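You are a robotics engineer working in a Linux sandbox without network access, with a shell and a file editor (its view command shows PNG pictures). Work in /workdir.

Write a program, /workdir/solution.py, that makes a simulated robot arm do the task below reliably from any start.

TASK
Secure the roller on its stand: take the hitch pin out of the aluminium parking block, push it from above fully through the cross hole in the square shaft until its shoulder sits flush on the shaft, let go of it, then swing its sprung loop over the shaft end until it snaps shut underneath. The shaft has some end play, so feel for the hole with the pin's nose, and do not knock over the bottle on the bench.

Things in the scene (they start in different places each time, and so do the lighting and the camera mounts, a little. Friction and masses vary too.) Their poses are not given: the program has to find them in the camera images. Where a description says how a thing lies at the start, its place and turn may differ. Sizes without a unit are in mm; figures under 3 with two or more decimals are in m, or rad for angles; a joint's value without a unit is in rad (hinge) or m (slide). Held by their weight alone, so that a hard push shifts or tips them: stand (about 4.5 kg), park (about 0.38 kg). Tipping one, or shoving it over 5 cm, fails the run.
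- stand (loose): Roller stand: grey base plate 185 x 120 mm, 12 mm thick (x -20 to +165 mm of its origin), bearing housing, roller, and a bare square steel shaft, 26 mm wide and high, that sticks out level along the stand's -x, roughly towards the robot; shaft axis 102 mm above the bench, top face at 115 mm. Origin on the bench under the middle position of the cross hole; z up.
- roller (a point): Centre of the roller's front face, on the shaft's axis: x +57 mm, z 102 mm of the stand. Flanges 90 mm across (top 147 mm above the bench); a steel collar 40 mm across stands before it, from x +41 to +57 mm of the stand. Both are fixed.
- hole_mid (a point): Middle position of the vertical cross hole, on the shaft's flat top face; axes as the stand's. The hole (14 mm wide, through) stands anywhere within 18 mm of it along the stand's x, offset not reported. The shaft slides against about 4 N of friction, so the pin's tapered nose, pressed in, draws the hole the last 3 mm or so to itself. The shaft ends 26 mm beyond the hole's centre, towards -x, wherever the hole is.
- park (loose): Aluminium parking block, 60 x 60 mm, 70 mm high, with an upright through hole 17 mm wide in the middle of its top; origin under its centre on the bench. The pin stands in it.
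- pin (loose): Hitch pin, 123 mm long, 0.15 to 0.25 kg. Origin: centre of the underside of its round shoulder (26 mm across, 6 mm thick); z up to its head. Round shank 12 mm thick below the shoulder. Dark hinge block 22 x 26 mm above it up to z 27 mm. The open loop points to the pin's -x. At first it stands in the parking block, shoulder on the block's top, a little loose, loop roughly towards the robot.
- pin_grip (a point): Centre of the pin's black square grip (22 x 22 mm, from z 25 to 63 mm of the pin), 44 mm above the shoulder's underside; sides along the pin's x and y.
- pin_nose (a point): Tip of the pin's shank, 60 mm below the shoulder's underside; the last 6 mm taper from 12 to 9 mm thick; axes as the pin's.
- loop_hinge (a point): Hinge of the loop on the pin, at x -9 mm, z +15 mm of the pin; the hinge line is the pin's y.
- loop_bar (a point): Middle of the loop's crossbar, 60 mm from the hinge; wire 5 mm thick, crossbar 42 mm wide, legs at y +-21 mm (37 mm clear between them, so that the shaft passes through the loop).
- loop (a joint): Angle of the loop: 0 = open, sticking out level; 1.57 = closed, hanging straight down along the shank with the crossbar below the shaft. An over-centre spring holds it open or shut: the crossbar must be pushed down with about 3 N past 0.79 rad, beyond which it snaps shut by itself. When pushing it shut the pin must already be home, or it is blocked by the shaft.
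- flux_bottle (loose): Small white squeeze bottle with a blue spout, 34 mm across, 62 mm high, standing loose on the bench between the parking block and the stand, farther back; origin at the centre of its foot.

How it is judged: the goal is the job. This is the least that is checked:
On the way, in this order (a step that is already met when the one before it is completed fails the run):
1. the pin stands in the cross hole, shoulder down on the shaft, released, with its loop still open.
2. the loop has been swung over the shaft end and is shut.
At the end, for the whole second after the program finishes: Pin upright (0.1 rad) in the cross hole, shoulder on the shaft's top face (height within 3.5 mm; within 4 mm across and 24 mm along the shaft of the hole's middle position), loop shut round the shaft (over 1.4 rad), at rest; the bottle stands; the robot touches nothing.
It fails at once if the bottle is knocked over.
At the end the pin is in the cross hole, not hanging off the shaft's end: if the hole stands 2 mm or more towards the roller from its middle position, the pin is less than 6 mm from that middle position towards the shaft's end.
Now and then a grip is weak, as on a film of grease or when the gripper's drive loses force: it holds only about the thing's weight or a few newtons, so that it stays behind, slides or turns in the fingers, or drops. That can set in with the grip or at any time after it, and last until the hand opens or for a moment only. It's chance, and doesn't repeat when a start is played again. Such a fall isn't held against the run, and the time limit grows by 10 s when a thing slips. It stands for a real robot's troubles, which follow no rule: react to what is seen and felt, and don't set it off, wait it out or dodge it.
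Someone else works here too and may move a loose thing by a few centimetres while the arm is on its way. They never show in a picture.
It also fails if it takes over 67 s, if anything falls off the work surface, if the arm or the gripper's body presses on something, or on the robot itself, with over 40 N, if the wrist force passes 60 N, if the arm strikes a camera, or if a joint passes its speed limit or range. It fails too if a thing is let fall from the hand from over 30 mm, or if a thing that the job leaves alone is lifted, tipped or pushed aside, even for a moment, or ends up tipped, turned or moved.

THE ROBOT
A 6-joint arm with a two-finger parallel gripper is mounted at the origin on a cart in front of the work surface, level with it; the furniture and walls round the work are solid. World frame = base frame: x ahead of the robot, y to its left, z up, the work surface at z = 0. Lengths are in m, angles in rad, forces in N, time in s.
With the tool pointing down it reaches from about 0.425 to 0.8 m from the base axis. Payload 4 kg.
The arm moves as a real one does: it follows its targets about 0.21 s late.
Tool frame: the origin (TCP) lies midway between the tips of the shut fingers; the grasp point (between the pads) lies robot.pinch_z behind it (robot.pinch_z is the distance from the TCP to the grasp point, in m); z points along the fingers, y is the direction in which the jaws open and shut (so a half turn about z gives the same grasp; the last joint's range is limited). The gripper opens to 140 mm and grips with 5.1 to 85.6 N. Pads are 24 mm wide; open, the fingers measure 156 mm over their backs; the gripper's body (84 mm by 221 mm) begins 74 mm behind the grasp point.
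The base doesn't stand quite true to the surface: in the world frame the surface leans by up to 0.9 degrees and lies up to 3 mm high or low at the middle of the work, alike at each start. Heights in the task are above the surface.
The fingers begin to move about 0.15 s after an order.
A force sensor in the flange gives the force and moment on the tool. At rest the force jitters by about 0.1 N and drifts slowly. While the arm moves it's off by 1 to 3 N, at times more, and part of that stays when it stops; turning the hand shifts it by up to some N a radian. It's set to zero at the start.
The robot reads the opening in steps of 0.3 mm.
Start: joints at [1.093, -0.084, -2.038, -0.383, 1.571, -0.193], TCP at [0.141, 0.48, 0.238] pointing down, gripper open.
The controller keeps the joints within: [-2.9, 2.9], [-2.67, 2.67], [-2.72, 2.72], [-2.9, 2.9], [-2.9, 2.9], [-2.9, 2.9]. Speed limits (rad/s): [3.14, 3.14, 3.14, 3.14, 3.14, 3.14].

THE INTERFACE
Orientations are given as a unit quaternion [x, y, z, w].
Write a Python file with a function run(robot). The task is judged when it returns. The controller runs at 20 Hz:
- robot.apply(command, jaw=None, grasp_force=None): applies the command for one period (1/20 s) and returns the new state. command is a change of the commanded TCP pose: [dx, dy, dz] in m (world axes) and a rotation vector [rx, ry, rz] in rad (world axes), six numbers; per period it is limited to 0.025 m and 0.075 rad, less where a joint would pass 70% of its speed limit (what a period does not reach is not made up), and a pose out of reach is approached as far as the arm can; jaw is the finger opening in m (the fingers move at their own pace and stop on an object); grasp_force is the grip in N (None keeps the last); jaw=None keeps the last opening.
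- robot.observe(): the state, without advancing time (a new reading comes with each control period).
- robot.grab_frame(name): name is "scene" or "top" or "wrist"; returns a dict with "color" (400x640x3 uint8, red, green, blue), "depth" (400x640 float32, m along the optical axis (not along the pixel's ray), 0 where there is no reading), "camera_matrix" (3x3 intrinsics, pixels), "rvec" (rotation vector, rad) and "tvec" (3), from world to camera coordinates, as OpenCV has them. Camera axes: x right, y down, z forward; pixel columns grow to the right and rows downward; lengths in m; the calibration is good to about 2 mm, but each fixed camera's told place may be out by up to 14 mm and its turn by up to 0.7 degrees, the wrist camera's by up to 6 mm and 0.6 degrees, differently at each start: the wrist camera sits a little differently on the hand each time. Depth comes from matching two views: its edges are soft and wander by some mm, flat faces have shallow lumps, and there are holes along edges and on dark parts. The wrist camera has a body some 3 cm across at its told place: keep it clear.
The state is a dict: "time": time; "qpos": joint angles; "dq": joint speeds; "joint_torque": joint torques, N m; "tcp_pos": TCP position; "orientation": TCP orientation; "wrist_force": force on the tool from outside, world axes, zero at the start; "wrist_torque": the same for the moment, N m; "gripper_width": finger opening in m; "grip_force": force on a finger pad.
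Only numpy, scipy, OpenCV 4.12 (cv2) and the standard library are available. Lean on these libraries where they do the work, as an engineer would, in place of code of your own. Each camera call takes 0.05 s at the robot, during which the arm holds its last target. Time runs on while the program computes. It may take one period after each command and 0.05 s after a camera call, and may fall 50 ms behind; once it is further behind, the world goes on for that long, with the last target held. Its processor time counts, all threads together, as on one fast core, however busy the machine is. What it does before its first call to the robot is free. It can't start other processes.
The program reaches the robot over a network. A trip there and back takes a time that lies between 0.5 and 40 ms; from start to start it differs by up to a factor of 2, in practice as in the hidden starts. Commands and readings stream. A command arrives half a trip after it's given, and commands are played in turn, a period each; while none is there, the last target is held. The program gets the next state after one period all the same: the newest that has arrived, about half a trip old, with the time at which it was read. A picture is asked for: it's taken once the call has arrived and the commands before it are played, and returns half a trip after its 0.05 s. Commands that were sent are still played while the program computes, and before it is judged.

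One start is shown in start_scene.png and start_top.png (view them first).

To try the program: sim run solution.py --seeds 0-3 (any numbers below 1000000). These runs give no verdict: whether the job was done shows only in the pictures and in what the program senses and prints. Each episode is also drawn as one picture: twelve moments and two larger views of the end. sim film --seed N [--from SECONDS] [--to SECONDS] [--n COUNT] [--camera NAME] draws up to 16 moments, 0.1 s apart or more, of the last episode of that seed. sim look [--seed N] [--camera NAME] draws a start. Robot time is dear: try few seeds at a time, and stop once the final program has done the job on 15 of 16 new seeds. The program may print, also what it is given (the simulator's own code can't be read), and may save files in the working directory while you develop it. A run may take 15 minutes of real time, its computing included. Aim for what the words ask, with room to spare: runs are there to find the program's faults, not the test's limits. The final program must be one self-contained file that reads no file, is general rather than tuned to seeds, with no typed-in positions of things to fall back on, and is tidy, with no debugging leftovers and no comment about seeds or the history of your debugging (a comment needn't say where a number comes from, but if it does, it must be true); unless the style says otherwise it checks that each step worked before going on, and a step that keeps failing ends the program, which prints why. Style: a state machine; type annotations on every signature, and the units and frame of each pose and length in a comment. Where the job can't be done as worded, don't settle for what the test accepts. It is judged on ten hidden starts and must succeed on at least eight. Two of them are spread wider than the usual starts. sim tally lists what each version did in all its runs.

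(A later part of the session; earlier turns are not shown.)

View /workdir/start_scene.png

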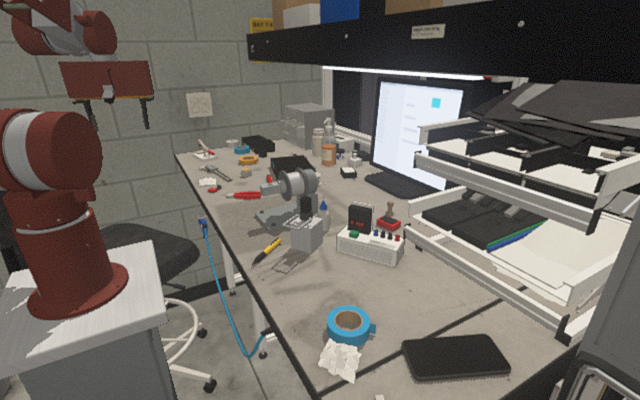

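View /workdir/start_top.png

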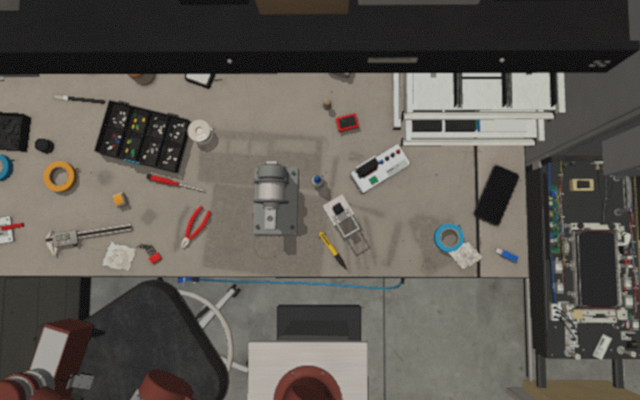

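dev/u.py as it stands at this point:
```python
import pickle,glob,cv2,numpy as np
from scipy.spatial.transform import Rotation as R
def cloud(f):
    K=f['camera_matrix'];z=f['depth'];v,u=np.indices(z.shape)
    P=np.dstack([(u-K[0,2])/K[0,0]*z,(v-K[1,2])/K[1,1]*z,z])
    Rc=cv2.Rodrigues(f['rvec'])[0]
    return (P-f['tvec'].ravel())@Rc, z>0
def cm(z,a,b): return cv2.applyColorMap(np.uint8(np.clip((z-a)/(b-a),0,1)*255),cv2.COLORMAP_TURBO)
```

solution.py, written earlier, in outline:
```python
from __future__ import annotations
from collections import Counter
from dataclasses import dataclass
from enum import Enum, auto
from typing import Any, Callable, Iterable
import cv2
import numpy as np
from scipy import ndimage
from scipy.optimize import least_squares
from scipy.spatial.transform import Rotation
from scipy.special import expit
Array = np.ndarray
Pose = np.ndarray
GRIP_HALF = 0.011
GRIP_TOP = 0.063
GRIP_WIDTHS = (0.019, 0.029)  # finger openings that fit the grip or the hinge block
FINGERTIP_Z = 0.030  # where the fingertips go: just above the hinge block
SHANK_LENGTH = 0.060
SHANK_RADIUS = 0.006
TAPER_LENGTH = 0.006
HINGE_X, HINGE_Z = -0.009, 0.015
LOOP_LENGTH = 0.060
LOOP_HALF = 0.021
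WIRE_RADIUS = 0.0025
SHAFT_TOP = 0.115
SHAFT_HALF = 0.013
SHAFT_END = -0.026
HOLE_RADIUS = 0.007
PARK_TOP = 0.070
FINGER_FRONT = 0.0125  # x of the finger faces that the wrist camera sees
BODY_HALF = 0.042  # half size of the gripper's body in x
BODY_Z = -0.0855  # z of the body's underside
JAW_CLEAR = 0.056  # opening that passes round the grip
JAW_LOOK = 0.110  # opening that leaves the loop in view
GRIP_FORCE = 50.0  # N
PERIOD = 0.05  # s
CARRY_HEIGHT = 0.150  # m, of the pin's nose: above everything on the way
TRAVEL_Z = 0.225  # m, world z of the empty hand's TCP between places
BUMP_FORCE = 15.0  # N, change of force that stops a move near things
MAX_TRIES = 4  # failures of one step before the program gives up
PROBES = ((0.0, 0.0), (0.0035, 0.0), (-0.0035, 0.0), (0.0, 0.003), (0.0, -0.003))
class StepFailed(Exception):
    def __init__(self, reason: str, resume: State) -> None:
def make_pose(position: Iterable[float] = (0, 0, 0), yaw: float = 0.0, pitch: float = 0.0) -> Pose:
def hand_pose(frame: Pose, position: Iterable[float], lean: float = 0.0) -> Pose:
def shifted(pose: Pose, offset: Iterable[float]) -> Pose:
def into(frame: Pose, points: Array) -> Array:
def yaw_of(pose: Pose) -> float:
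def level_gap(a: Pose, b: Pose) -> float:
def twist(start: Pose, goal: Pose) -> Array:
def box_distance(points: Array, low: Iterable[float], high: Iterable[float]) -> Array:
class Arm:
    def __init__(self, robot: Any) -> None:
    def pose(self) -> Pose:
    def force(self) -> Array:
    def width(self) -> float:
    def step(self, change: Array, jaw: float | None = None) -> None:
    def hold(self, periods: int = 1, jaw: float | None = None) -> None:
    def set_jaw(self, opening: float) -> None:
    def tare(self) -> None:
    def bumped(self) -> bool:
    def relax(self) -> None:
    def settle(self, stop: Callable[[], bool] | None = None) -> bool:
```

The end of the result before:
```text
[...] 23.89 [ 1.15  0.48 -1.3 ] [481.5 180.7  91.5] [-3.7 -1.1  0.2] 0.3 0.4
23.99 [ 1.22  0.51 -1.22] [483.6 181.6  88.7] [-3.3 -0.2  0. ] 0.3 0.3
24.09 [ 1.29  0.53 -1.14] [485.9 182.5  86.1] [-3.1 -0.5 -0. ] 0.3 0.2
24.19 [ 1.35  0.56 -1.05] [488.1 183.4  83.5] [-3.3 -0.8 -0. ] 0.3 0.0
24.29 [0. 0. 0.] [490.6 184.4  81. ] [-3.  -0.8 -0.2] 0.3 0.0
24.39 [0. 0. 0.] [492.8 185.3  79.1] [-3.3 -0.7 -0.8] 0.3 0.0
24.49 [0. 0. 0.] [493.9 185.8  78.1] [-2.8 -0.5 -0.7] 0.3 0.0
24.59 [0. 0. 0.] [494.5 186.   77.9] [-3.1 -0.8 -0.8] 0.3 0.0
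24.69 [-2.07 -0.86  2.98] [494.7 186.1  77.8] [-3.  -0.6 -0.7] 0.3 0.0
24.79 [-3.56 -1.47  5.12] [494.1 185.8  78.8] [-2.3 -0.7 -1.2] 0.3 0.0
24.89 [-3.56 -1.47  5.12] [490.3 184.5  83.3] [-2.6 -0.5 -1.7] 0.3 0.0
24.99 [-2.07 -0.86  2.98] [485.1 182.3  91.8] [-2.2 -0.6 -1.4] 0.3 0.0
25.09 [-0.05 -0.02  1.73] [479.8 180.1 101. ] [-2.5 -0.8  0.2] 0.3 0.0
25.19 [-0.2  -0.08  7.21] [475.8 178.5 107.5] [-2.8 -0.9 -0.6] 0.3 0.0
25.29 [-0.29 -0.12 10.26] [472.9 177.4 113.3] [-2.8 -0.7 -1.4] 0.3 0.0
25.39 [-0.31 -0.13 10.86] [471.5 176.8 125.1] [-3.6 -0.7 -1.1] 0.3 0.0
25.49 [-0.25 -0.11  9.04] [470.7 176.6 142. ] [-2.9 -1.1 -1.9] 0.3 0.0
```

```bash
cd /workdir; cat > dev/v5.py <<'E'
import sys;sys.path.insert(0,'/workdir')
from u import *
import solution as S
rows=[]
for p in sorted(glob.glob('dev/rec/*'))[:2]:
    log,fr,ce=pickle.load(open(p,'rb'))
    f=[f for n,f,s in fr if n=='top'][0];v=S.make_view(f,np.eye(4),np.zeros(3))
    ws=(np.linalg.norm(v.points[...,:2],axis=-1)<.9)&(v.points[...,0]>.25)
    o=S.match_shape(v,S.PARKED_PIN_SHAPE,ws);print(o[:3,3],S.yaw_of(o))
    uv=cv2.projectPoints(o[:3,3]+[0,0,.08],f['rvec'],f['tvec'],f['camera_matrix'],None)[0].ravel().astype(int)
    h=cm(v.height,-.02,.14);h[~v.valid]=0
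    rows.append(np.hstack([cv2.resize(x[uv[1]-25:uv[1]+40,uv[0]-32:uv[0]+32],None,fx=8,fy=8,interpolation=0) for x in(h,f['color'][...,::-1])]))
cv2.imwrite('dev/a.png',np.vstack(rows))
E
python3 dev/v5.py
```

View /workdir/dev/a.png

```text
[ 0.61157857 -0.03759474  0.01031903] -1.2999999999999998
[ 0.47544347 -0.17539642 -0.00395898] -0.09999999999999896
```

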